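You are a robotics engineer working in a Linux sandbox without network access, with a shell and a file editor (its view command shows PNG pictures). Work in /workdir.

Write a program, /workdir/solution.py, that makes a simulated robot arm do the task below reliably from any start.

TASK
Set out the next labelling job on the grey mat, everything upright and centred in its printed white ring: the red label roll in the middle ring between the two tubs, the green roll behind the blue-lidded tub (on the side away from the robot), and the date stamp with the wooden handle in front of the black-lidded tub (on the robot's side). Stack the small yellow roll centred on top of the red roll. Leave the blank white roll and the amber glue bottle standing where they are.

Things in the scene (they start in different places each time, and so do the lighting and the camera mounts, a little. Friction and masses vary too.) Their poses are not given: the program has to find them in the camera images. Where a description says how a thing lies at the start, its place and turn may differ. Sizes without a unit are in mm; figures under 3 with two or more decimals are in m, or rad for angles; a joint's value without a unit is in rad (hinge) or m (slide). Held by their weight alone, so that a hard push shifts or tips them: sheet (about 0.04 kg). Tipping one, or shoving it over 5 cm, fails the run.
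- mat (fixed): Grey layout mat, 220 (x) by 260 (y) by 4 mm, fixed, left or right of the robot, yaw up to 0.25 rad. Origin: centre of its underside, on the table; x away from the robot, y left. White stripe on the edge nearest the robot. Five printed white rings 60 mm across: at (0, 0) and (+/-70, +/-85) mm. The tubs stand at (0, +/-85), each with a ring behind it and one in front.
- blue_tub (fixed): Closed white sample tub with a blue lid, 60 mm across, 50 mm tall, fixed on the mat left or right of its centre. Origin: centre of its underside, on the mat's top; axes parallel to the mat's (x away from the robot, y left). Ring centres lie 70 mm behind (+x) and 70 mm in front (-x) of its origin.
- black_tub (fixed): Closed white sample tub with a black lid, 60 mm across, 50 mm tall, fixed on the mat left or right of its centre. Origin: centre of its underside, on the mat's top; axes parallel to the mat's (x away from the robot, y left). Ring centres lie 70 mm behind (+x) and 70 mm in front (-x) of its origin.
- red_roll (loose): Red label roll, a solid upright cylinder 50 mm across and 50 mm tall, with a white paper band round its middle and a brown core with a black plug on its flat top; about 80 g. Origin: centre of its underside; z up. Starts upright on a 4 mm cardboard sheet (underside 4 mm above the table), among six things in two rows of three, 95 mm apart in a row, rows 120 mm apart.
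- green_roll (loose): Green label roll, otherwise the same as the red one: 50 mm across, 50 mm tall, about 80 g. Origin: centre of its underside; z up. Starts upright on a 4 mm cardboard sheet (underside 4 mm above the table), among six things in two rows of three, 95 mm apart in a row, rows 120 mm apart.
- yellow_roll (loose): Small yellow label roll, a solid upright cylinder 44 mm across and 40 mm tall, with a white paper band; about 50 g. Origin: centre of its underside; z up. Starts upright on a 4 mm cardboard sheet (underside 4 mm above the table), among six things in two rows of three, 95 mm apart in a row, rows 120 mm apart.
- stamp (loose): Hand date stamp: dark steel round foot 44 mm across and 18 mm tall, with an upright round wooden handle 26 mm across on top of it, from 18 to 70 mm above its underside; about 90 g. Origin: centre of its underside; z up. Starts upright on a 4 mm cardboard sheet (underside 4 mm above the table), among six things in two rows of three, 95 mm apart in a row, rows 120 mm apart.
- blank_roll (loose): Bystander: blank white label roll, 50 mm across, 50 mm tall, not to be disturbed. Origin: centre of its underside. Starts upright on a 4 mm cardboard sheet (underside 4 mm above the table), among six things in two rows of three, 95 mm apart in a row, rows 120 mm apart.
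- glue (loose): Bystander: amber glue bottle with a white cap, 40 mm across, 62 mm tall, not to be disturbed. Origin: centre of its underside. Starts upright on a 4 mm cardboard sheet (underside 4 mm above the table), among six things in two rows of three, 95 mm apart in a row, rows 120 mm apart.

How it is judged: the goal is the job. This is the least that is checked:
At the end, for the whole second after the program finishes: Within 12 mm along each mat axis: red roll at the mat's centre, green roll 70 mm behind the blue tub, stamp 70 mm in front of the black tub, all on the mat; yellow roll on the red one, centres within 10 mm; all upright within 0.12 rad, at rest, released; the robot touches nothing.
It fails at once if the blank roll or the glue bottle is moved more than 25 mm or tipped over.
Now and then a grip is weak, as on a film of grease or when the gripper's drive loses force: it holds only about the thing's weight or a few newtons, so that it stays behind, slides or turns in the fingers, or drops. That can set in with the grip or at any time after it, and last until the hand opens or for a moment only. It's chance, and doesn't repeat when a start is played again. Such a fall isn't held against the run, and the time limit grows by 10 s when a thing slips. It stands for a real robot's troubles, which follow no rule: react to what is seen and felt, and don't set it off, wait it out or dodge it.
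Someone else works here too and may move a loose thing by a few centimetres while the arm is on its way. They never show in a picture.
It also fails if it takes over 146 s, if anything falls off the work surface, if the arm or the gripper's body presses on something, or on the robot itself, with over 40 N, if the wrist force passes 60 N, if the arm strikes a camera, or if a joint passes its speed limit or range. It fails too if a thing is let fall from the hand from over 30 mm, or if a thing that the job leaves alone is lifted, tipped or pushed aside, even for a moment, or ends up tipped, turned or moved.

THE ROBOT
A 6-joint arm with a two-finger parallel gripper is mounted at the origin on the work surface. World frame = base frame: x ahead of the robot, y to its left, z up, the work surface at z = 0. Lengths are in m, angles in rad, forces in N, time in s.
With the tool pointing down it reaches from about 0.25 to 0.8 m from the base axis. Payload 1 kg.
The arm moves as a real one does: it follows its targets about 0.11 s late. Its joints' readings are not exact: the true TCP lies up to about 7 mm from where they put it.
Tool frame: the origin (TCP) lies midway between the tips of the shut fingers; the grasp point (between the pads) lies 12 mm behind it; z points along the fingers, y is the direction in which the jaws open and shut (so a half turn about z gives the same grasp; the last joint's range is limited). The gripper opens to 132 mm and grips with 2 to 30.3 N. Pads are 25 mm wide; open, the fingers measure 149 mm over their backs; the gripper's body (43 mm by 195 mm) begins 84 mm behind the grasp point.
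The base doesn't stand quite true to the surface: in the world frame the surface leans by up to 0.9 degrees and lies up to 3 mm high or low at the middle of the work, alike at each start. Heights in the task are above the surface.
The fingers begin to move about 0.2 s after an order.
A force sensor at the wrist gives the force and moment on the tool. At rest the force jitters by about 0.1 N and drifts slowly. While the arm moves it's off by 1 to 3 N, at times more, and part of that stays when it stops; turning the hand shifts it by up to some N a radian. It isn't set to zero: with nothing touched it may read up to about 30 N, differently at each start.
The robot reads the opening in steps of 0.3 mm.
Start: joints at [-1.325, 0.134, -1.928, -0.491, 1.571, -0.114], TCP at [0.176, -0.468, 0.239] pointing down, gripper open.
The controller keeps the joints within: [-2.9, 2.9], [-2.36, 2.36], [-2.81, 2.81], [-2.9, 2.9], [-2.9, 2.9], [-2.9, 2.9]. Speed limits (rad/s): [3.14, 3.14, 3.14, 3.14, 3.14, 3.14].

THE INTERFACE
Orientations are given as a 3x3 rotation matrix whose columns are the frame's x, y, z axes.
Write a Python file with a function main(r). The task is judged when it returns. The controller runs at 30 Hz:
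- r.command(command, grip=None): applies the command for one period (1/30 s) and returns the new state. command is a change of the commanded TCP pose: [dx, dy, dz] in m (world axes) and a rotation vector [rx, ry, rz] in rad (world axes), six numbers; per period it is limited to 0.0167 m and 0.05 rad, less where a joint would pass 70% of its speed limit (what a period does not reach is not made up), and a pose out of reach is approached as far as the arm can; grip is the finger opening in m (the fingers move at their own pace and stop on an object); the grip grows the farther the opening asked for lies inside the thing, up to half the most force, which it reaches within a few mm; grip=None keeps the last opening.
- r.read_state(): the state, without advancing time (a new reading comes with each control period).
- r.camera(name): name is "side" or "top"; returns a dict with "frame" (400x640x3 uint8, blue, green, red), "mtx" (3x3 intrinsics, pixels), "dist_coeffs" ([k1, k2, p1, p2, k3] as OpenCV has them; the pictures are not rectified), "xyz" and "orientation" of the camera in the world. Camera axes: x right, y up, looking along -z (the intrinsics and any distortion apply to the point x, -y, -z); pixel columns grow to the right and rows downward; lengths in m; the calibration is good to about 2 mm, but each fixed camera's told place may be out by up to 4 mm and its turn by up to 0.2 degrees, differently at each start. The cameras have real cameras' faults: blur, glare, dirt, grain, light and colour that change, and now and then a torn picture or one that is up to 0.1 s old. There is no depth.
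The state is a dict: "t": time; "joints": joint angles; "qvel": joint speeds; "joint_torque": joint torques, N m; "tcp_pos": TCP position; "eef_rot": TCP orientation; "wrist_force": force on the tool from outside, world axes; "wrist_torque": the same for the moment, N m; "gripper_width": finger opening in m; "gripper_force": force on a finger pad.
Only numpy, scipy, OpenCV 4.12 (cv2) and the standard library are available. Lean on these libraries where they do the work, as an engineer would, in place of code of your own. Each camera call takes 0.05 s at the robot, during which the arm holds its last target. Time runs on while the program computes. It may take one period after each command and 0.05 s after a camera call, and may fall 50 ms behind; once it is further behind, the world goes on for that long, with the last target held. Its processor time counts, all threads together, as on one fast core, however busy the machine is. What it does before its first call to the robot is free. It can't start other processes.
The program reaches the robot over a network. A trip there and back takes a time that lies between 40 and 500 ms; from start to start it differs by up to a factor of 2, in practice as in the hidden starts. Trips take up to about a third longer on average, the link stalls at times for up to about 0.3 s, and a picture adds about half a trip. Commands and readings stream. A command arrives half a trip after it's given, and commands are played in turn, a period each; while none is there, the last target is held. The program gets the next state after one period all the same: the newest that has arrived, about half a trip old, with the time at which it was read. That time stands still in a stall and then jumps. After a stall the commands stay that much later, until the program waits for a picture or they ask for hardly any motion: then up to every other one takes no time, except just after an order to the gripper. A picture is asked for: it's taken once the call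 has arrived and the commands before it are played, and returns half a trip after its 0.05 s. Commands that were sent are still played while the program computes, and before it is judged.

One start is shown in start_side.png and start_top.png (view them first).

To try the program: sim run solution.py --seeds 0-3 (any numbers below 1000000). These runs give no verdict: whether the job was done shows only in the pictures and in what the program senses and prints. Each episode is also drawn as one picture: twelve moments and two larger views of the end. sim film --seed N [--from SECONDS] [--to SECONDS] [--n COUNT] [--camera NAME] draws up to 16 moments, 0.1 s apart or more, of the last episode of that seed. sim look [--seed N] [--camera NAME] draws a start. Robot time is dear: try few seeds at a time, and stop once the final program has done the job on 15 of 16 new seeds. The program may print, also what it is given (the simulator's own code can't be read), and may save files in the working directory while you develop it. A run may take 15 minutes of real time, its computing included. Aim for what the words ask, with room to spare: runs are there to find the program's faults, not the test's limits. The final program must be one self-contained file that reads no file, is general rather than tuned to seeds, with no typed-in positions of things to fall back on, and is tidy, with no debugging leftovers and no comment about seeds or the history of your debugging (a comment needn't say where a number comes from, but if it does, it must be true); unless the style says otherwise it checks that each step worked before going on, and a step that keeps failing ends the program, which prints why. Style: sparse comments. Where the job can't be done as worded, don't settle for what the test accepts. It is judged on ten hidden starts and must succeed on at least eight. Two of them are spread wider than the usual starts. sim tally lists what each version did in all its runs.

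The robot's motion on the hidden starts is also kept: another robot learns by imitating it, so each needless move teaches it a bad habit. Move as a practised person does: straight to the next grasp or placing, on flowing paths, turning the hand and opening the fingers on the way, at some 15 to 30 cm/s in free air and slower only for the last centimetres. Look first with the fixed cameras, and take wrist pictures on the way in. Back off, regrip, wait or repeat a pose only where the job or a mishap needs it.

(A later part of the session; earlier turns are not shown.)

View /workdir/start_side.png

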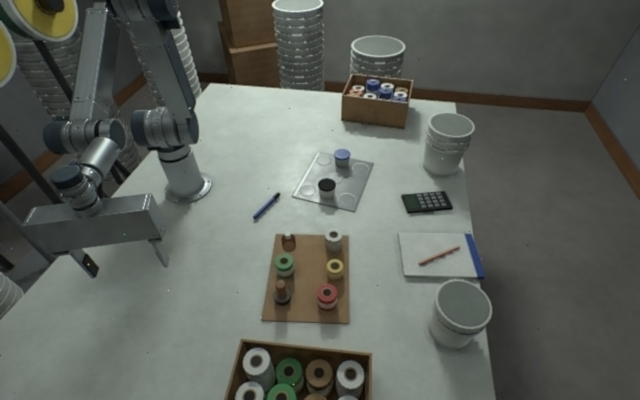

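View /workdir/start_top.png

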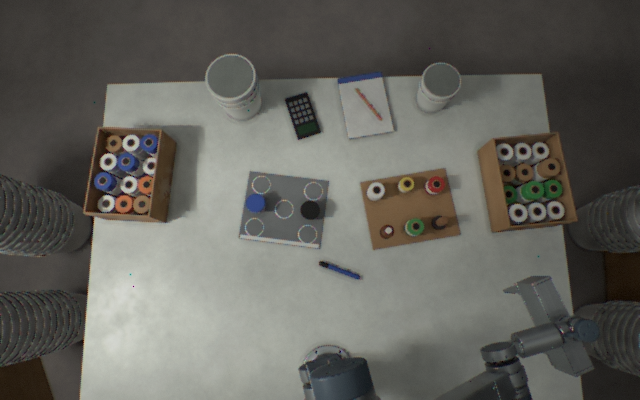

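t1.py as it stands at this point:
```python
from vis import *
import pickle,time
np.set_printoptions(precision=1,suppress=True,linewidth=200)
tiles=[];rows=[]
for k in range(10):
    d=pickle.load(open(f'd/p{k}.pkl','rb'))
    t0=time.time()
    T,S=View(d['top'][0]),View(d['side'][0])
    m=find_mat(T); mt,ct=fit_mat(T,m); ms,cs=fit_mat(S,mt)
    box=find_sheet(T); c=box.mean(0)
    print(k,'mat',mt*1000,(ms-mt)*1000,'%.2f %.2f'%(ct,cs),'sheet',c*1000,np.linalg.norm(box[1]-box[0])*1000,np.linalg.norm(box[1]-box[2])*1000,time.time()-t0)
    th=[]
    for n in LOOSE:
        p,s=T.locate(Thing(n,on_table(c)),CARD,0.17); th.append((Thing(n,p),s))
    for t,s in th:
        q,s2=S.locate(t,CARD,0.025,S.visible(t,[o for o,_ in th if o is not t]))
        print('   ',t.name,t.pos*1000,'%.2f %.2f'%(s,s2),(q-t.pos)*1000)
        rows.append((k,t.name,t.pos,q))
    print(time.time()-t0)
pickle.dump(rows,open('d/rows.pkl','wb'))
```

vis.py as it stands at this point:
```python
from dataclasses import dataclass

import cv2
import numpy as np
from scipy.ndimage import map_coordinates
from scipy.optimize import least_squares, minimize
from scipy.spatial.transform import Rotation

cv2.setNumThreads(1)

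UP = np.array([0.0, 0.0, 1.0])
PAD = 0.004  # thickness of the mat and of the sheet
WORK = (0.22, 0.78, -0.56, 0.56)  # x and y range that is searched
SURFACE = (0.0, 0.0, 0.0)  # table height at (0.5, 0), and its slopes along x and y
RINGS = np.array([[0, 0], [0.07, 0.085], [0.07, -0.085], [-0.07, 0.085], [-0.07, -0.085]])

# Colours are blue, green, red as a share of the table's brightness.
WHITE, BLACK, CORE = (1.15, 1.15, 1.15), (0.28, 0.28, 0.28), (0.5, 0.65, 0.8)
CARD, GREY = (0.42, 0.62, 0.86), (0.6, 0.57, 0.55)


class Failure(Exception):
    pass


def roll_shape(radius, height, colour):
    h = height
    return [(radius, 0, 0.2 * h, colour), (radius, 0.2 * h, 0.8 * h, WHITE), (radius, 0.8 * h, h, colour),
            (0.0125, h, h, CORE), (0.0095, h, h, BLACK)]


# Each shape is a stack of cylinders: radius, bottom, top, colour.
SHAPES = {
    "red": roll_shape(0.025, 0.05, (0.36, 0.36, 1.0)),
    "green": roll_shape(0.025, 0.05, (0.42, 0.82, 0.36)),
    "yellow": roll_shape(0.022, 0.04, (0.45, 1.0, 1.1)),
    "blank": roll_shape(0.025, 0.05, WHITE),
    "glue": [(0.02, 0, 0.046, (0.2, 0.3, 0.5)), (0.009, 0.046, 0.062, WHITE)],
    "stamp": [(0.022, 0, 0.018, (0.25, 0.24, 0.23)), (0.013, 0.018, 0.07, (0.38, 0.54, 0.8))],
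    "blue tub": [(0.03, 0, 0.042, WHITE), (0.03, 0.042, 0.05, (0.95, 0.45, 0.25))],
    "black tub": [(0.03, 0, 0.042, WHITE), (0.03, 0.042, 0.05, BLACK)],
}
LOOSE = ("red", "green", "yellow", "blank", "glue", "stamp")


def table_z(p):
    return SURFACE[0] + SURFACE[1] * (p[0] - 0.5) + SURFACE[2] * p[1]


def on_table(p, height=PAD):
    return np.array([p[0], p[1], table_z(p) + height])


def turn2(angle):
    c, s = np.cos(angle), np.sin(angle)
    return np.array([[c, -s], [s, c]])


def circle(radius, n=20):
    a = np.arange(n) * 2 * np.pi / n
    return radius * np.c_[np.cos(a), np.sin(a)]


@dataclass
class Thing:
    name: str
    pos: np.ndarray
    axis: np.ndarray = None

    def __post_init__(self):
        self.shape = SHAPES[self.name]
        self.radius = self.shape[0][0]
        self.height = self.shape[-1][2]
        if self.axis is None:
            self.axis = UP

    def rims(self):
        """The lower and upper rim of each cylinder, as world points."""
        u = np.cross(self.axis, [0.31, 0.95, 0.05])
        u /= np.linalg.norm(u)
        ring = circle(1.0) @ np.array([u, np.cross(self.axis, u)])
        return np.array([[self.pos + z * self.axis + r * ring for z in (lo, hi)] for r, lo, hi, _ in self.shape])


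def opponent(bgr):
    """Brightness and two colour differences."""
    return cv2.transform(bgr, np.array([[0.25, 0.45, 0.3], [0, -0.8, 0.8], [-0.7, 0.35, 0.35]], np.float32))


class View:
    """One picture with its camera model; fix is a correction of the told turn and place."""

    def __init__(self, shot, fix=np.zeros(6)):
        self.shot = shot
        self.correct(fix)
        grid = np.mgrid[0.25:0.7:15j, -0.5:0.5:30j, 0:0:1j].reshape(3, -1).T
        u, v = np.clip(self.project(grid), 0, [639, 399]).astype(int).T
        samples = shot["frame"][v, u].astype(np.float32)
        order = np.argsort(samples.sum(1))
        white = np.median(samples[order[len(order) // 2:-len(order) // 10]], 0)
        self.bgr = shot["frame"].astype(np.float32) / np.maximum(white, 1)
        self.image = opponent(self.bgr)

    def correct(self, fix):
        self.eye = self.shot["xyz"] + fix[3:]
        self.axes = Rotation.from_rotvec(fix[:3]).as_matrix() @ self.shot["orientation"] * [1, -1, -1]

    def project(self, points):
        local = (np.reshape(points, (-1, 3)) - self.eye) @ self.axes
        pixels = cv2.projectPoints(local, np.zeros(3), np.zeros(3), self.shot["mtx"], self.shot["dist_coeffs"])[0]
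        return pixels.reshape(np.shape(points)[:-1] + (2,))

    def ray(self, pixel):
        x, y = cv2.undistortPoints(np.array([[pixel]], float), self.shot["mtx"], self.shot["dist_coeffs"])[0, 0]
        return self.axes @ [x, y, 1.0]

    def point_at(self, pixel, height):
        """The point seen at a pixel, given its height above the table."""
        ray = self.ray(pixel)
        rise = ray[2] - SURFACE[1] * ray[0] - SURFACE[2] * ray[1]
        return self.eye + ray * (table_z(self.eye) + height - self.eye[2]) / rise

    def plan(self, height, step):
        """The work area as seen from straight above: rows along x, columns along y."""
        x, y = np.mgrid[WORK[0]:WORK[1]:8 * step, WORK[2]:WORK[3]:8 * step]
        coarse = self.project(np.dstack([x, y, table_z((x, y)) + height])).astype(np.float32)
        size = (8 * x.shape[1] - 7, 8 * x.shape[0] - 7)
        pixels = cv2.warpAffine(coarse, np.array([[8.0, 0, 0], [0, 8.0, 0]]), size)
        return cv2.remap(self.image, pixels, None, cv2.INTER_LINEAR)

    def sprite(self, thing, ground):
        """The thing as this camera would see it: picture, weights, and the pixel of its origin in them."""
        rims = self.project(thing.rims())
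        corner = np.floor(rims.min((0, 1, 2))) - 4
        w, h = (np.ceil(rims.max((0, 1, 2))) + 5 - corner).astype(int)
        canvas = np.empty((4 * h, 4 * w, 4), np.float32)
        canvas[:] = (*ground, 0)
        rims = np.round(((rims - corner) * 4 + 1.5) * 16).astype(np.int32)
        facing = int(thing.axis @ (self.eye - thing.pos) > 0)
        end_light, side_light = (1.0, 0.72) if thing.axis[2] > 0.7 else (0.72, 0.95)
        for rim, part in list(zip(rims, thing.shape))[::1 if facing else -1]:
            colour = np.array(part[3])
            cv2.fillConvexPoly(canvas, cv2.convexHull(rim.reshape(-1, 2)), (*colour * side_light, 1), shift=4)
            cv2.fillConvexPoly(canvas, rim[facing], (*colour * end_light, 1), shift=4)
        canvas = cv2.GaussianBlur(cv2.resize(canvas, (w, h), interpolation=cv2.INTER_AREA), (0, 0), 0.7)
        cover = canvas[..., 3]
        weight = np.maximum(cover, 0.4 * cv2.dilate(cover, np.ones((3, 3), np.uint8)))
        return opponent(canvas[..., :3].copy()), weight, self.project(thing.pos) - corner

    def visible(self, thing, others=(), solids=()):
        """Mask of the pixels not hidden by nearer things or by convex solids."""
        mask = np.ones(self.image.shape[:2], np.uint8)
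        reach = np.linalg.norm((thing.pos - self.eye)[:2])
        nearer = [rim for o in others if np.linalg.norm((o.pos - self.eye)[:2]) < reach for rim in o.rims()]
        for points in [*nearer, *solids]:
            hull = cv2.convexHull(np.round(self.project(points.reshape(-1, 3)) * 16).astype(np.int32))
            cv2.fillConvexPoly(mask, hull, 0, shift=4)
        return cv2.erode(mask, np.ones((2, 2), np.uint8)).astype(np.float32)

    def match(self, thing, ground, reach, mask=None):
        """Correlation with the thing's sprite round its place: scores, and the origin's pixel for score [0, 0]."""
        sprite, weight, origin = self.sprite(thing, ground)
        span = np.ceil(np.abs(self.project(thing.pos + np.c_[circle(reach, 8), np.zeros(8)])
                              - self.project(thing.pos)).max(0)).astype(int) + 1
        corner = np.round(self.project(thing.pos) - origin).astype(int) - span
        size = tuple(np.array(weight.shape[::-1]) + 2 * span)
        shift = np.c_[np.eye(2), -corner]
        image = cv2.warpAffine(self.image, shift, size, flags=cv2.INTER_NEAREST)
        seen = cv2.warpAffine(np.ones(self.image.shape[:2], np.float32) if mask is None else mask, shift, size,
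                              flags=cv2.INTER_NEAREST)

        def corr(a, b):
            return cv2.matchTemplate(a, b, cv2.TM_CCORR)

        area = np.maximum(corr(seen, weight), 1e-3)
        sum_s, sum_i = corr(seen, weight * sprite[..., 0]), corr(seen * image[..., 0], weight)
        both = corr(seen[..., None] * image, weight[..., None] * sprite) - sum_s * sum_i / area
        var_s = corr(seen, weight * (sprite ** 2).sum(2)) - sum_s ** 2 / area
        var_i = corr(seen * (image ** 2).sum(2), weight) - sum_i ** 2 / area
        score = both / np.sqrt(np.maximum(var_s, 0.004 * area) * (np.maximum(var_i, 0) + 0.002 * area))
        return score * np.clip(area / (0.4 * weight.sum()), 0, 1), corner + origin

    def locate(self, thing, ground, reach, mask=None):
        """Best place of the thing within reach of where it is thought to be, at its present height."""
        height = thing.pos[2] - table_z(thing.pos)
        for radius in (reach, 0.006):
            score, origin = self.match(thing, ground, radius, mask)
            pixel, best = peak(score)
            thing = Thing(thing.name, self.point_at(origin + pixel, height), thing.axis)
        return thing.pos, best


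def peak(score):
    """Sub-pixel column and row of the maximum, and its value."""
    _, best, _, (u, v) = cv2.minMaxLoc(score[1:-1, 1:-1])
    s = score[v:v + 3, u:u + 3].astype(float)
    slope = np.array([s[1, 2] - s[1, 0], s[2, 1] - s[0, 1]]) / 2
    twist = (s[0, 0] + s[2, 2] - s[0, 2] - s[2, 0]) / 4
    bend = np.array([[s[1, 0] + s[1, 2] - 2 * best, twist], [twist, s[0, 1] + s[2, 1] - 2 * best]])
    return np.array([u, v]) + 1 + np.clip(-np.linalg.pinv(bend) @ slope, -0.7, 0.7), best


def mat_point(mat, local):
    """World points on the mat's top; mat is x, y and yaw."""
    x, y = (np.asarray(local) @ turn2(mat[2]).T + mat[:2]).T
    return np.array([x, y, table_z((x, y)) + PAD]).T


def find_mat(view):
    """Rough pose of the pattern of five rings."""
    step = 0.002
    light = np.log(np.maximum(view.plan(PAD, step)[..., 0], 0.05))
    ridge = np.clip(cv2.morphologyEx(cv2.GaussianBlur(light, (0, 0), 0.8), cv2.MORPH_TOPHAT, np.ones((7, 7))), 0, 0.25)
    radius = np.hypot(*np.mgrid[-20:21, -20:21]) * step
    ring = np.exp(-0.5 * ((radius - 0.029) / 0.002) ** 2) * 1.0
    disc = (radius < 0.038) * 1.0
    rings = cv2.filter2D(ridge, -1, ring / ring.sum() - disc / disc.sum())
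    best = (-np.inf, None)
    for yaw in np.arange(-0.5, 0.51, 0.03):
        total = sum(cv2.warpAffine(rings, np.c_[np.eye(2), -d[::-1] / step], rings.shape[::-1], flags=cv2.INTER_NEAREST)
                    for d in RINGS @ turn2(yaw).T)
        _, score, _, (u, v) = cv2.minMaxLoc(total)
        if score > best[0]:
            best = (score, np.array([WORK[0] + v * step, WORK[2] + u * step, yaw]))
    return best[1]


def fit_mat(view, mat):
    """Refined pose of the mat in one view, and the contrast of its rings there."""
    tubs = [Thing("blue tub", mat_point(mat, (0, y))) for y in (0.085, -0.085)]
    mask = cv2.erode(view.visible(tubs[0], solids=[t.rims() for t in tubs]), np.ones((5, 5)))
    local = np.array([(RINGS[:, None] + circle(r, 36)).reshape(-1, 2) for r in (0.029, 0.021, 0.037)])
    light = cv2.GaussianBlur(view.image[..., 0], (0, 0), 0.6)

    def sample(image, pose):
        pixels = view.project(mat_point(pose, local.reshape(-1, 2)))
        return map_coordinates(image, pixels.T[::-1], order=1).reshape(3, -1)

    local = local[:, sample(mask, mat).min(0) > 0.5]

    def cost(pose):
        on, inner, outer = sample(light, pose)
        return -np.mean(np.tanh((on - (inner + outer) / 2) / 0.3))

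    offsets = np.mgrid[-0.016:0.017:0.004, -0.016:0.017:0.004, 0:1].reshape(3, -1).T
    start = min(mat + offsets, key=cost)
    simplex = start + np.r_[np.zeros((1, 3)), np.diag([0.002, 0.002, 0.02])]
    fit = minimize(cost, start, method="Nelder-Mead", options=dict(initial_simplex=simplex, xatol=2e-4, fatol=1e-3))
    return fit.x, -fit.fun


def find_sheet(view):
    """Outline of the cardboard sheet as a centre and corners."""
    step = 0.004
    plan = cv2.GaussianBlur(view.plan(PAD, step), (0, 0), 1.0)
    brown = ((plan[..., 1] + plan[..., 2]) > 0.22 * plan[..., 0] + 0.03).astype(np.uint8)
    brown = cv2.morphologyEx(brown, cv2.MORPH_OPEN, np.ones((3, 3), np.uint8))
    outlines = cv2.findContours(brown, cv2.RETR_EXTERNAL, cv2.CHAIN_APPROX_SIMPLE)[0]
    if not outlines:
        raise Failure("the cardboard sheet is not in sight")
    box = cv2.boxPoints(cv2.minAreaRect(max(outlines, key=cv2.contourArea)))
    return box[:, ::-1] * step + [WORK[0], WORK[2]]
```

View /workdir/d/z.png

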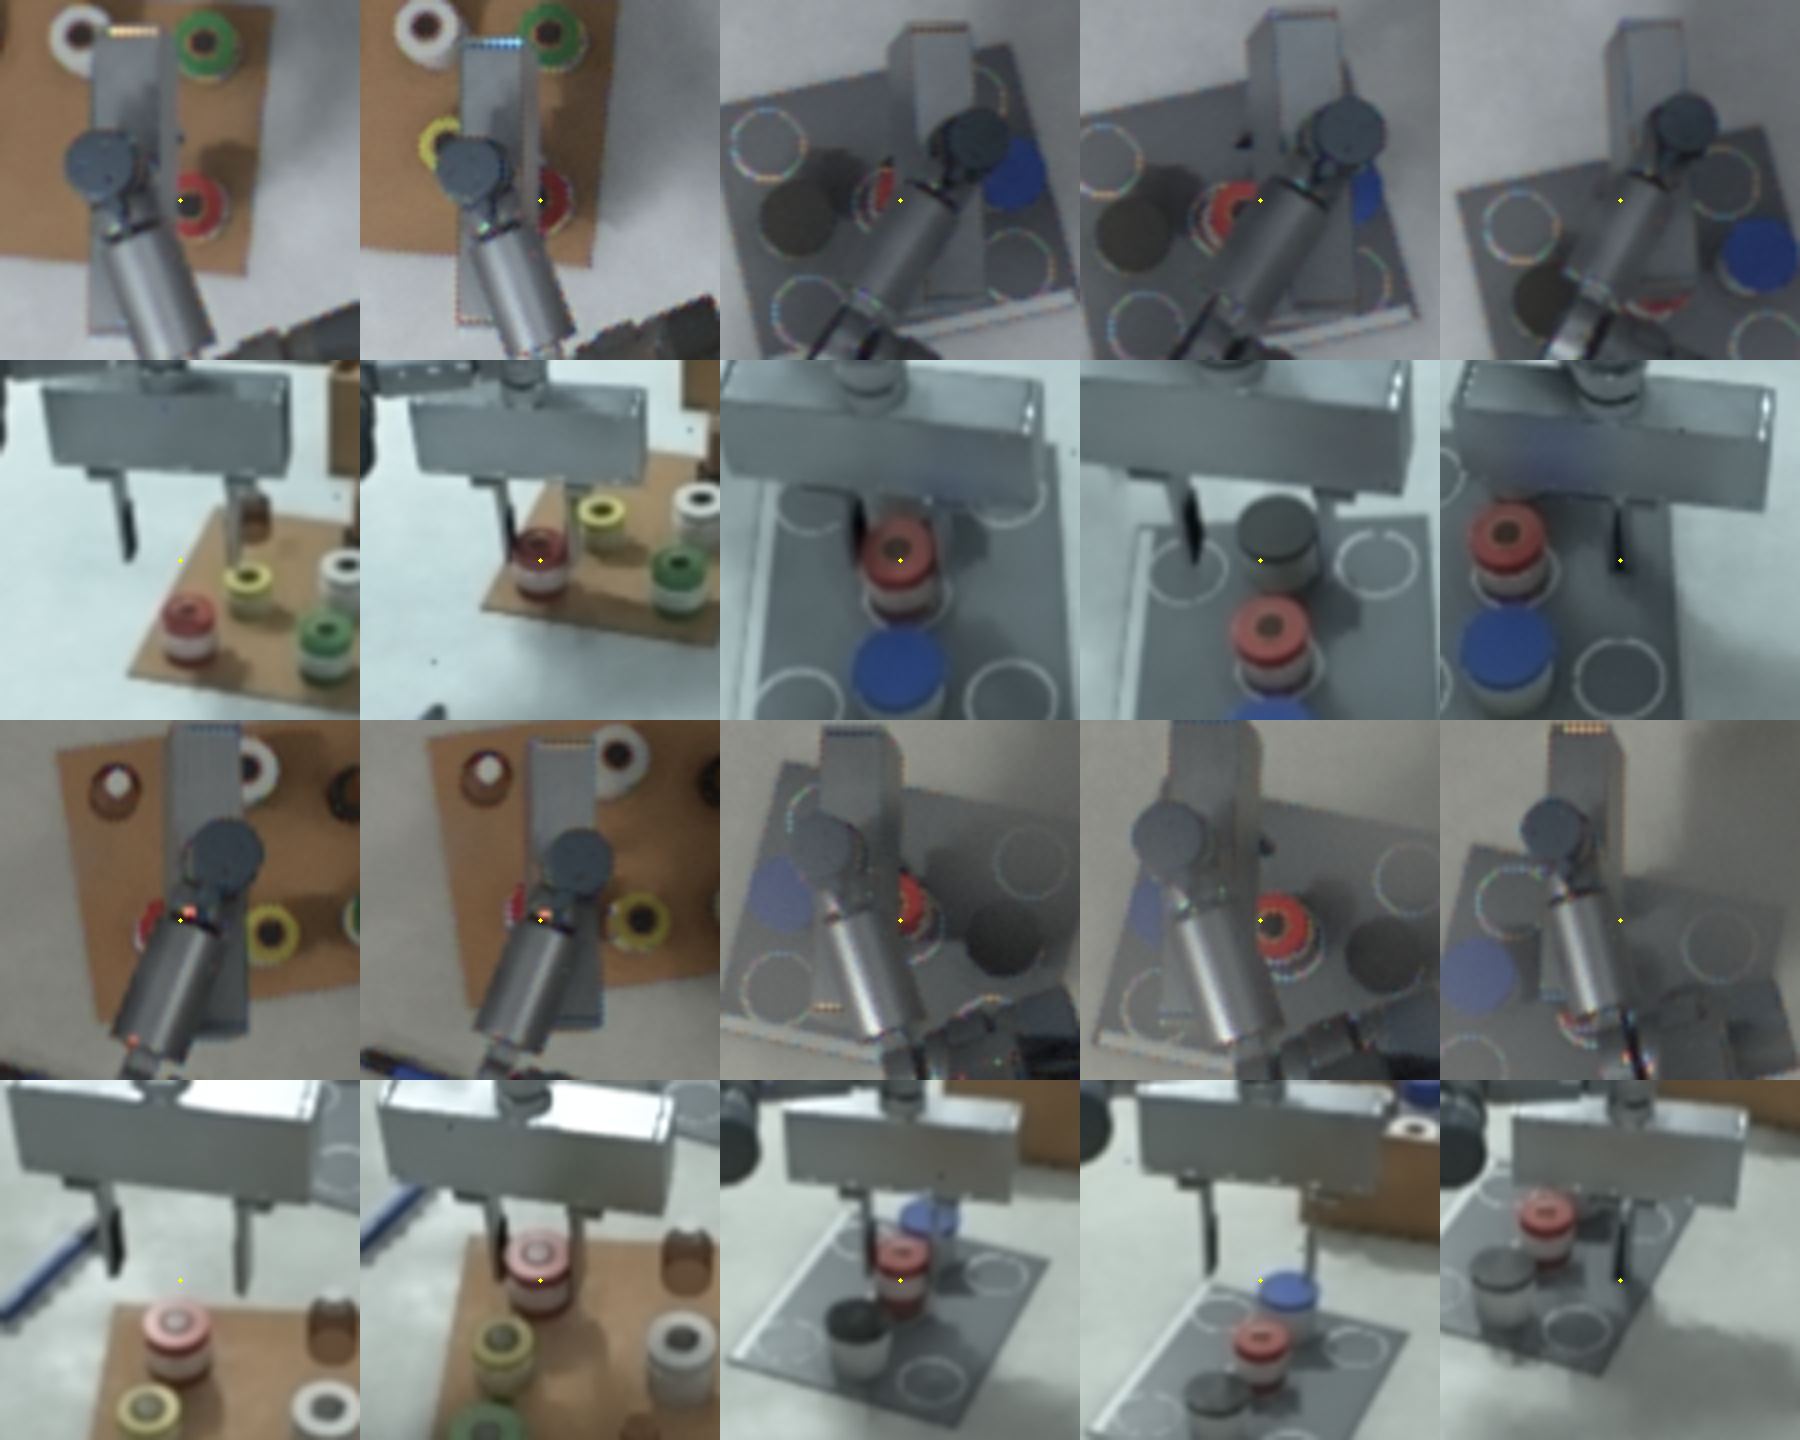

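```bash
cd /workdir; cat > t2.py <<'E'
from vis import *
import pickle
np.set_printoptions(precision=2,suppress=True,linewidth=200)
rows=pickle.load(open('d/rows.pkl','rb'))
acc={}
for k in range(10):
    d=pickle.load(open(f'd/p{k}.pkl','rb'))
    R=[r for r in rows if r[0]==k]
    for ci,cam in ((2,'top'),(3,'side')):
        V=View(d[cam][0]); 
        for r in R:
            if np.linalg.norm(r[2]-r[3])>0.02: continue
            t=Thing(r[1],r[ci]); tow=(V.eye-t.pos)*[1,1,0]; tow/=np.linalg.norm(tow); lat=np.cross(UP,tow)
            def samp(P): 
                px=V.project(P); return np.array([map_coordinates(V.bgr[...,c],px.T[::-1],order=1) for c in range(3)]).T.mean(0)
            for rr in np.arange(0,0.027,0.003):
                acc.setdefault((r[1],cam,'top',round(rr,3)),[]).append(samp(t.pos+np.c_[circle(rr),np.full(20,t.height)]))
            if cam=='side':
              for z in np.arange(0.002,t.height,0.004):
                rad=max(s[0] for s in t.shape if s[1]<=z<=s[2])
                acc.setdefault((r[1],cam,'side',round(z,3)),[]).append(samp(np.array([t.pos+z*UP+rad*(np.cos(a)*tow+np.sin(a)*lat) for a in(-.3,0,.3)])))
last=None
for k,v in sorted(acc.items()):
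    if k[:3]!=last: print('\n',k[:3],end=' '); last=k[:3]
    print(int(k[3]*1000),np.median(v,0),end=' ')
E
python3 t2.py
```

```text

 ('blank', 'side', 'side') 2 [0.37 0.44 0.53] 6 [0.41 0.45 0.53] 10 [0.43 0.48 0.54] 14 [0.42 0.47 0.56] 18 [0.44 0.49 0.59] 22 [0.46 0.51 0.58] 26 [0.48 0.53 0.58] 30 [0.52 0.55 0.61] 34 [0.54 0.58 0.63] 38 [0.54 0.57 0.6 ] 42 [0.52 0.55 0.58] 46 [0.61 0.63 0.66] 
 ('blank', 'side', 'top') 0 [0.27 0.29 0.28] 3 [0.29 0.31 0.3 ] 6 [0.36 0.38 0.39] 9 [0.51 0.53 0.55] 12 [0.73 0.74 0.75] 15 [0.87 0.89 0.92] 18 [0.93 0.95 0.99] 21 [0.93 0.94 0.98] 24 [0.85 0.87 0.9 ] 
 ('blank', 'top', 'top') 0 [0.25 0.25 0.27] 3 [0.25 0.25 0.28] 6 [0.26 0.25 0.3 ] 9 [0.38 0.38 0.46] 12 [0.66 0.66 0.71] 15 [0.91 0.93 0.94] 18 [0.98 1.   1.  ] 21 [0.96 0.98 0.99] 24 [0.79 0.83 0.87] 
 ('glue', 'side', 'side') 2 [0.31 0.43 0.57] 6 [0.27 0.39 0.51] 10 [0.27 0.39 0.5 ] 14 [0.26 0.37 0.5 ] 18 [0.26 0.37 0.49] 22 [0.27 0.37 0.48] 26 [0.26 0.37 0.46] 30 [0.24 0.34 0.43] 34 [0.24 0.31 0.41] 38 [0.23 0.32 0.42] 42 [0.25 0.31 0.4 ] 46 [0.26 0.32 0.41] 50 [0.47 0.5  0.56] 54 [0.55 0.57 0.61] 58 [0.76 0.78 0.79] 
 ('glue', 'side', 'top') 0 [0.95 1.   1.03] 3 [0.93 0.99 1.02] 6 [0.88 0.94 0.99] 9 [0.76 0.8  0.84] 12 [0.69 0.72 0.77] 15 [0.63 0.68 0.73] 18 [0.6  0.65 0.7 ] 21 [0.56 0.62 0.68] 24 [0.53 0.59 0.65] 
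 ('glue', 'top', 'top') 0 [1.08 1.07 1.03] 3 [1.06 1.06 1.03] 6 [0.97 1.   1.01] 9 [0.69 0.72 0.79] 12 [0.38 0.43 0.58] 15 [0.31 0.4  0.56] 18 [0.33 0.45 0.61] 21 [0.36 0.49 0.64] 24 [0.38 0.51 0.65] 
 ('green', 'side', 'side') 2 [0.25 0.36 0.39] 6 [0.19 0.3  0.31] 10 [0.22 0.31 0.32] 14 [0.33 0.41 0.42] 18 [0.45 0.52 0.54] 22 [0.52 0.59 0.6 ] 26 [0.55 0.61 0.61] 30 [0.57 0.63 0.61] 34 [0.56 0.62 0.58] 38 [0.43 0.51 0.43] 42 [0.31 0.44 0.31] 46 [0.29 0.45 0.3 ] 
 ('green', 'side', 'top') 0 [0.24 0.36 0.27] 3 [0.25 0.38 0.27] 6 [0.29 0.44 0.32] 9 [0.39 0.55 0.43] 12 [0.49 0.65 0.51] 15 [0.52 0.69 0.54] 18 [0.52 0.69 0.55] 21 [0.5  0.68 0.55] 24 [0.46 0.61 0.53] 
 ('green', 'top', 'top') 0 [0.29 0.29 0.3 ] 3 [0.29 0.29 0.3 ] 6 [0.29 0.3  0.34] 9 [0.33 0.41 0.45] 12 [0.43 0.6  0.56] 15 [0.45 0.67 0.5 ] 18 [0.44 0.69 0.42] 21 [0.44 0.68 0.44] 24 [0.43 0.63 0.49] 
 ('red', 'side', 'side') 2 [0.21 0.28 0.38] 6 [0.15 0.22 0.35] 10 [0.22 0.26 0.4 ] 14 [0.36 0.39 0.52] 18 [0.5  0.53 0.65] 22 [0.58 0.6  0.7 ] 26 [0.6  0.62 0.7 ] 30 [0.6  0.62 0.68] 34 [0.53 0.54 0.69] 38 [0.39 0.4  0.61] 42 [0.3  0.32 0.55] 46 [0.28 0.3  0.54] 
 ('red', 'side', 'top') 0 [0.21 0.24 0.43] 3 [0.22 0.26 0.45] 6 [0.28 0.31 0.53] 9 [0.36 0.39 0.66] 12 [0.42 0.45 0.72] 15 [0.42 0.45 0.74] 18 [0.4  0.42 0.72] 21 [0.38 0.41 0.72] 24 [0.38 0.4  0.7 ] 
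 ('red', 'top', 'top') 0 [0.29 0.28 0.28] 3 [0.27 0.27 0.28] 6 [0.25 0.26 0.31] 9 [0.29 0.35 0.46] 12 [0.36 0.44 0.7 ] 15 [0.32 0.37 0.79] 18 [0.32 0.33 0.83] 21 [0.32 0.34 0.82] 24 [0.34 0.38 0.75] 
 ('stamp', 'side', 'side') 2 [0.23 0.29 0.35] 6 [0.12 0.17 0.22] 10 [0.07 0.12 0.17] 14 [0.1  0.14 0.18] 18 [0.16 0.19 0.24] 22 [0.2  0.23 0.29] 26 [0.22 0.26 0.33] 30 [0.22 0.26 0.35] 34 [0.21 0.27 0.36] 38 [0.21 0.27 0.37] 42 [0.21 0.27 0.38] 46 [0.21 0.28 0.39] 50 [0.21 0.28 0.4 ] 54 [0.21 0.28 0.4 ] 58 [0.21 0.28 0.39] 62 [0.21 0.28 0.4 ] 66 [0.24 0.32 0.42] 
 ('stamp', 'side', 'top') 0 [0.41 0.5  0.64] 3 [0.41 0.5  0.64] 6 [0.41 0.51 0.64] 9 [0.42 0.51 0.64] 12 [0.44 0.53 0.61] 15 [0.44 0.54 0.64] 18 [0.44 0.53 0.63] 21 [0.45 0.53 0.63] 24 [0.47 0.54 0.63] 
 ('stamp', 'top', 'top') 0 [0.34 0.47 0.68] 3 [0.35 0.47 0.68] 6 [0.35 0.48 0.68] 9 [0.35 0.47 0.65] 12 [0.35 0.47 0.63] 15 [0.35 0.46 0.59] 18 [0.34 0.45 0.58] 21 [0.35 0.45 0.58] 24 [0.37 0.46 0.58] 
 ('yellow', 'side', 'side') 2 [0.25 0.38 0.46] 6 [0.23 0.35 0.43] 10 [0.27 0.39 0.45] 14 [0.33 0.43 0.49] 18 [0.37 0.47 0.52] 22 [0.4  0.51 0.56] 26 [0.42 0.55 0.6 ] 30 [0.36 0.52 0.58] 34 [0.3  0.5  0.56] 38 [0.36 0.6  0.67] 
 ('yellow', 'side', 'top') 0 [0.11 0.29 0.32] 3 [0.12 0.29 0.32] 6 [0.17 0.3  0.34] 9 [0.24 0.41 0.46] 12 [0.39 0.61 0.69] 15 [0.52 0.75 0.84] 18 [0.55 0.78 0.87] 21 [0.48 0.69 0.78] 24 [0.41 0.59 0.66] 
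 ('yellow', 'top', 'top') 0 [0.25 0.25 0.25] 3 [0.23 0.24 0.26] 6 [0.21 0.24 0.28] 9 [0.24 0.35 0.43] 12 [0.33 0.58 0.68] 15 [0.41 0.77 0.86] 18 [0.43 0.81 0.91] 21 [0.38 0.69 0.8 ] 24 [0.31 0.5  0.61]
```

```bash
cd /workdir; python3 - <<'E'
s=open('vis.py').read()
a=s.index("WHITE, BLACK"); b=s.index("LOOSE =")
s=s[:a]+'''WHITE, BLACK, CORE = (1.0, 1.0, 1.0), (0.25, 0.25, 0.26), (0.42, 0.55, 0.7)


class Failure(Exception):
    """The job cannot go on."""


class Mishap(Exception):
    """A step went wrong and can be tried again."""


def roll_shape(radius, h, colour):
    return [(radius, 0, 0.24 * h, colour), (radius, 0.24 * h, 0.76 * h, WHITE), (radius, 0.76 * h, h, colour),
            (0.0125, h, h, CORE), (0.0098, h, h, BLACK)]


# Each shape is a stack of cylinders: radius, bottom, top, colour.
SHAPES = {
    "red": roll_shape(0.025, 0.05, (0.32, 0.33, 0.8)),
    "green": roll_shape(0.025, 0.05, (0.42, 0.69, 0.4)),
    "yellow": roll_shape(0.022, 0.04, (0.44, 0.82, 0.92)),
    "blank": roll_shape(0.025, 0.05, WHITE),
    "glue": [(0.02, 0, 0.046, (0.27, 0.37, 0.54)), (0.009, 0.046, 0.062, WHITE)],
    "stamp": [(0.022, 0, 0.018, (0.19, 0.2, 0.22)), (0.013, 0.018, 0.07, (0.35, 0.47, 0.68))],
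    "blue tub": [(0.03, 0, 0.042, WHITE), (0.03, 0.042, 0.05, (0.8, 0.42, 0.28))],
    "black tub": [(0.03, 0, 0.042, WHITE), (0.03, 0.042, 0.05, BLACK)],
}
'''+s[b:]
s=s.replace("def sprite(self, thing, ground):","def sprite(self, thing, glare):")
s=s.replace("        canvas[:] = (*ground, 0)\n","        canvas[:] = (*self.ground(thing.pos), 0)\n")
s=s.replace("(1.0, 0.72) if thing.axis[2] > 0.7 else (0.72, 0.95)","(1.0, 0.62) if abs(thing.axis[2]) > 0.7 else (0.65, 0.9)")
s=s.replace("(*colour * end_light, 1)","(*colour * end_light * (1 - glare / 2) + glare, 1)").replace("(0, 0), 0.7)","(0, 0), 0.8)")
s=s.replace("    def sprite(",'''    def ground(self, pos):
        """The typical colour round a place."""
        u, v = np.clip(self.project(pos + np.c_[circle(0.045), np.zeros(20)]), 0, [639, 399]).astype(int).T
        return np.median(self.bgr[v, u], 0)

    def sprite(''')
s=s.replace("def match(self, thing, ground, reach, mask=None):","def match(self, thing, glare, reach, mask):").replace("self.sprite(thing, ground)","self.sprite(thing, glare)")
s=s.replace('''cv2.warpAffine(np.ones(self.image.shape[:2], np.float32) if mask is None else mask, shift, size,
                              flags=cv2.INTER_NEAREST)''','cv2.warpAffine(mask, shift, size, flags=cv2.INTER_NEAREST)')
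a=s.index("    def locate("); b=s.index("def peak")
s=s[:a]+'''    def locate(self, thing, reach, others=(), solids=()):
        """The thing where it fits best within reach of its place, at the same height, and its score."""
        height = thing.pos[2] - table_z(thing.pos)
        mask = self.visible(thing, others, solids)
        taken = [self.project(o.pos + np.c_[circle(0.8 * (o.radius + thing.radius)), np.zeros(20)])
                 for o in others if abs(o.pos[2] - thing.pos[2]) < 0.02]
        glares = GLARES
        for radius in (reach, 0.006):
            fits = []
            for glare in glares:
                score, origin = self.match(thing, glare, radius, mask)
                for outline in taken if radius > 0.006 else ():
                    cv2.fillConvexPoly(score, np.round(outline - origin).astype(np.int32), 0)
                pixel, best = peak(score)
                fits.append((best, glare, origin + pixel))
            best, glare, pixel = max(fits, key=lambda fit: fit[0])
            thing, glares = Thing(thing.name, self.point_at(pixel, height), thing.axis), [glare]
        return thing, best


'''+s[b:]
s=s.replace("\n# Colours are","GLARES = (0.0, 0.3, 0.7)  # sheen tried on the end faces\n\n# Colours are")
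open('vis.py','w').write(s)
E
cat > t1.py <<'E'
from vis import *
import vis
import pickle,time
np.set_printoptions(precision=1,suppress=True,linewidth=200)
data=[]
for k in range(10):
  for j in range(2):
    d=pickle.load(open(f'd/p{k}.pkl','rb'))
    t0=time.time()
    T,S=View(d['top'][j]),View(d['side'][j])
    m=find_mat(T); mt,ct=fit_mat(T,m); ms,cs=fit_mat(S,mt)
    box=find_sheet(T); c=box.mean(0)
    th=[T.locate(Thing(n,on_table(c)),0.17) for n in LOOSE]
    sd=[S.locate(t,0.025,[o for o,_ in th if o is not t]) for t,_ in th]
    print(k,' '.join('%.2f/%.2f'%(a[1],b[1]) for a,b in zip(th,sd)),'%.2f'%(time.time()-t0))
    data.append((T,S,T.project(np.r_[[t.pos for t,_ in th],mat_point(mt,RINGS)]),S.project(np.r_[[t.pos for t,_ in sd],mat_point(ms,RINGS)]),np.r_[[t.pos for t,_ in th],mat_point(mt,RINGS)][:,:2]))
def ba(d,surf):
    T,S,a,b,p=d
    def res(x):
        P=x[12:].reshape(-1,2); P=np.c_[P,surf[0]+surf[1]*(P[:,0]-.5)+surf[2]*P[:,1]+PAD]
        T.correct(x[:6]);S.correct(x[6:12])
        return np.r_[x[:12]/np.tile([.0017]*3+[.002]*3,2),(T.project(P)-a).ravel()/.2,(S.project(P)-b).ravel()/.2]
    return least_squares(res,np.r_[np.zeros(12),p.ravel()],x_scale=.001)
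for z in(0.002,0,-0.002,-0.004,-0.006):
    print(z,[round(sum(ba(d,(z,sx,sy)).cost for d in data[::2]),1) for sx,sy in((0,0),(-.008,-.008),(0,-.008),(0.008,-.008),(-.008,-.012))])
F=[ba(d,(-.002,-.008,-.008)) for d in data]
for f in F: print(f.x[:12]*1000, round(f.cost,1),np.abs(f.fun[12:]).max()*.2)
R=np.array([f.fun[12:].reshape(2,11,2)*.2 for f in F]); np.set_printoptions(precision=2)
print(R.mean(0)[1].T,R.std(0)[1].T)
E
python3 t1.py
```

```text
0 0.96/0.86 0.82/0.73 0.91/0.90 0.91/0.84 0.91/0.85 0.89/0.77 0.27
0 0.95/0.86 0.82/0.73 0.91/0.90 0.91/0.84 0.91/0.85 0.89/0.77 0.26
1 0.94/0.89 0.77/0.79 0.92/0.91 0.88/0.94 0.88/0.84 0.88/0.89 0.27
1 0.94/0.89 0.77/0.79 0.92/0.91 0.88/0.94 0.88/0.85 0.88/0.89 0.27
2 0.93/0.82 0.82/0.76 0.94/0.93 0.87/0.84 0.88/0.93 0.90/0.89 0.29
2 0.93/0.82 0.82/0.76 0.94/0.93 0.87/0.84 0.89/0.93 0.90/0.89 0.29
3 0.95/0.88 0.91/0.72 0.95/0.85 0.94/0.90 0.93/0.87 0.89/0.90 0.27
3 0.95/0.88 0.91/0.73 0.95/0.85 0.94/0.90 0.93/0.87 0.89/0.90 0.29
4 0.92/0.88 0.79/0.69 0.94/0.89 0.85/0.78 0.90/0.92 0.87/0.83 0.30
4 0.92/0.88 0.79/0.67 0.94/0.88 0.85/0.79 0.91/0.93 0.88/0.85 0.31
5 0.93/0.88 0.86/0.79 0.92/0.86 0.91/0.87 0.92/0.87 0.87/0.84 0.31
5 0.95/0.88 0.85/0.79 0.92/0.86 0.90/0.87 0.92/0.87 0.87/0.84 0.30
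6 0.95/0.81 0.84/0.73 0.95/0.79 0.84/0.85 0.90/0.93 0.90/0.89 0.32
6 0.94/0.81 0.82/0.73 0.94/0.79 0.84/0.86 0.89/0.93 0.89/0.89 0.31
7 0.95/0.90 0.88/0.79 0.93/0.88 0.94/0.79 0.93/0.87 0.86/0.91 0.31
7 0.95/0.90 0.87/0.79 0.92/0.88 0.94/0.79 0.92/0.87 0.86/0.91 0.30
8 0.97/0.86 0.87/0.71 0.95/0.82 0.94/0.70 0.94/0.87 0.90/0.75 0.29
8 0.97/0.86 0.86/0.70 0.95/0.81 0.94/0.70 0.94/0.87 0.91/0.75 0.30
9 0.93/0.78 0.84/0.80 0.91/0.90 0.91/0.91 0.90/0.81 0.76/0.80 0.30
9 0.92/0.78 0.84/0.80 0.91/0.91 0.90/0.91 0.90/0.80 0.83/0.61 0.28
0.002 [np.float64(648.4), np.float64(641.0), np.float64(640.2), np.float64(657.2), np.float64(660.5)]
0 [np.float64(649.1), np.float64(638.9), np.float64(638.2), np.float64(655.4), np.float64(657.1)]
-0.002 [np.float64(651.7), np.float64(638.7), np.float64(638.2), np.float64(655.4), np.float64(655.5)]
-0.004 [np.float64(656.2), np.float64(640.4), np.float64(640.0), np.float64(657.3), np.float64(655.8)]
-0.006 [np.float64(662.5), np.float64(643.9), np.float64(643.6), np.float64(661.1), np.float64(658.0)]
[-2.1 -0.8 -1.1  1.3 -2.8  1.7 -0.5 -0.6  1.1 -1.3  2.8  0.8] 55.8 1.5609399211939774
[-2.1 -0.8 -1.1  1.2 -2.8  1.7 -0.5 -0.4  1.  -1.2  2.8  0.8] 53.8 1.5498956868706273
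[-0.6  1.6  1.9 -1.7  0.9  0.4  0.   2.  -2.7  1.7 -0.9 -2.2] 206.6 2.9990478510041783
[-0.6  1.7  1.9 -1.7  0.9  0.4  0.   2.  -2.7  1.7 -0.9 -2.2] 210.5 3.0290975995368115
[ 1.2  0.7  1.4 -0.5  0.6 -1.1 -0.2  0.4 -1.5  0.5 -0.6  0.8] 9.9 0.40349807268103177
[ 1.1  0.7  1.4 -0.5  0.6 -1.  -0.3  0.3 -1.5  0.5 -0.6  0.7] 7.8 0.32206451363026645
[ 1.1  0.2  0.8  0.1  1.5 -1.6  1.4  0.3 -0.4 -0.1 -1.5  1. ] 8.1 0.25599300646237566
[ 1.1  0.2  1.   0.1  1.5 -1.8  1.5  0.2 -0.5 -0.1 -1.5  1.2] 9.8 0.25900731071251926
[-0.5 -0.5  3.2  0.6 -0.   0.4 -1.6  0.4 -2.9 -0.6  0.  -0.2] 6.9 0.16207288983255808
[-0.5 -0.5  3.2  0.6 -0.   0.4 -1.6  0.4 -2.9 -0.6  0.  -0.3] 7.0 0.17231405987496373
[-0.7 -0.3  2.2  0.4 -0.4  1.  -1.9  0.  -2.  -0.4  0.4 -0.9] 8.1 0.35100058686671787
[-0.7 -0.3  2.1  0.4 -0.4  1.  -1.9  0.  -2.  -0.4  0.4 -0.9] 7.6 0.340935514893431
[ 1.6 -0.1  0.   0.4  1.2 -0.8 -0.5  0.7  0.5 -0.4 -1.2  0.1] 4.3 0.1879181429538903
[ 1.5 -0.2  0.2  0.4  1.2 -0.7 -0.6  0.6  0.3 -0.5 -1.2  0.1] 4.1 0.1593283638623575
[ 0.1  0.4  1.8 -0.3  0.1 -1.   0.8 -0.3 -1.9  0.3 -0.1  1.3] 6.9 0.2572106426764549
[ 0.   0.4  1.8 -0.3 -0.  -1.   0.8 -0.1 -2.   0.3  0.   1.3] 6.6 0.25101350723892324
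[ 0.4  0.6  0.4 -0.4  0.9 -0.3 -0.3  0.  -0.4  0.4 -0.9 -0.6] 5.0 0.28706934674397644
[ 0.4  0.5  0.5 -0.4  0.9 -0.4 -0.3 -0.  -0.5  0.4 -0.9 -0.6] 5.0 0.2809030870543836
[-1.4  1.   4.7 -1.5 -1.7  2.2 -4.  -2.  -6.   1.5  1.7 -2.3] 327.1 2.866509923878084
[-0.4  1.7  2.4 -2.1 -0.4  0.4 -1.  -0.6 -3.7  2.1  0.4 -1.2] 72.3 1.390422954837618
[[-0.04  0.   -0.04 -0.06 -0.05  0.2   0.   -0.    0.05 -0.05  0.01]
 [-0.13 -0.07 -0.21 -0.18  0.54  0.14 -0.01  0.11 -0.06  0.03 -0.13]] [[0.19 0.1  0.09 0.11 0.15 0.57 0.04 0.05 0.04 0.06 0.06]
 [0.2  0.18 0.2  0.2  0.95 0.67 0.08 0.11 0.11 0.1  0.09]]
```

```bash
cd /workdir; cat >> t1.py <<'E'
for i,r in enumerate(R):
    if np.abs(r).max()>.8: print(i//2,r[1,:6].T)
inv=np.linalg.inv(np.array([[0.25, 0.45, 0.3], [0, -0.8, 0.8], [-0.7, 0.35, 0.35]]))
rows=[]
for k in (0,1,3,4,8,9):
    T,S,a,b,p=data[2*k]; T.correct(np.zeros(6)); S.correct(np.zeros(6)); row=[]
    for V,px in ((T,a),(S,b)):
      for i in (1,4,5):
        t=Thing(LOOSE[i],V.point_at(px[i],PAD)); sp,w,o=V.sprite(t,0)
        M=np.c_[np.eye(2)*4,(np.array([16,23])-o)*4]; A=cv2.warpAffine((sp@inv.T).astype(np.float32),M,(128,140))
        M=np.c_[np.eye(2)*4,(np.array([16,23])-px[i])*4]; B=cv2.warpAffine(V.bgr,M,(128,140)); row+=[B,A]
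    rows.append(np.hstack(row))
cv2.imwrite('d/z.png',np.clip(np.vstack(rows)*220,0,255))
E
python3 t1.py | tail -14
```

View /workdir/d/z.png

```text
 [-0.13 -0.07 -0.21 -0.18  0.54  0.14 -0.01  0.11 -0.06  0.03 -0.13]] [[0.19 0.1  0.09 0.11 0.15 0.57 0.04 0.05 0.04 0.06 0.06]
 [0.2  0.18 0.2  0.2  0.95 0.67 0.08 0.11 0.11 0.1  0.09]]
0 [[-0.42  0.   -0.09  0.05  0.2   0.15]
 [-0.15 -0.09 -0.37 -0.37  1.56 -0.5 ]]
0 [[-0.38  0.   -0.09  0.04  0.21  0.13]
 [-0.25 -0.07 -0.35 -0.36  1.55 -0.47]]
1 [[ 0.2   0.05  0.01 -0.02 -0.21  0.08]
 [-0.28 -0.24 -0.54 -0.5   3.   -0.19]]
1 [[ 0.19  0.05  0.   -0.03 -0.18  0.07]
 [-0.29 -0.25 -0.54 -0.5   3.03 -0.19]]
9 [[-0.44 -0.23 -0.34 -0.46 -0.41  2.29]
 [-0.82 -0.6  -0.71 -0.67  0.08  2.87]]
9 [[-0.21 -0.16 -0.16 -0.22 -0.28  1.39]
 [-0.24 -0.18 -0.37 -0.22  0.59  0.43]]
[ WARN:0@10.766] global loadsave.cpp:1063 imwrite_ Unsupported depth image for selected encoder is fallbacked to CV_8U.
```

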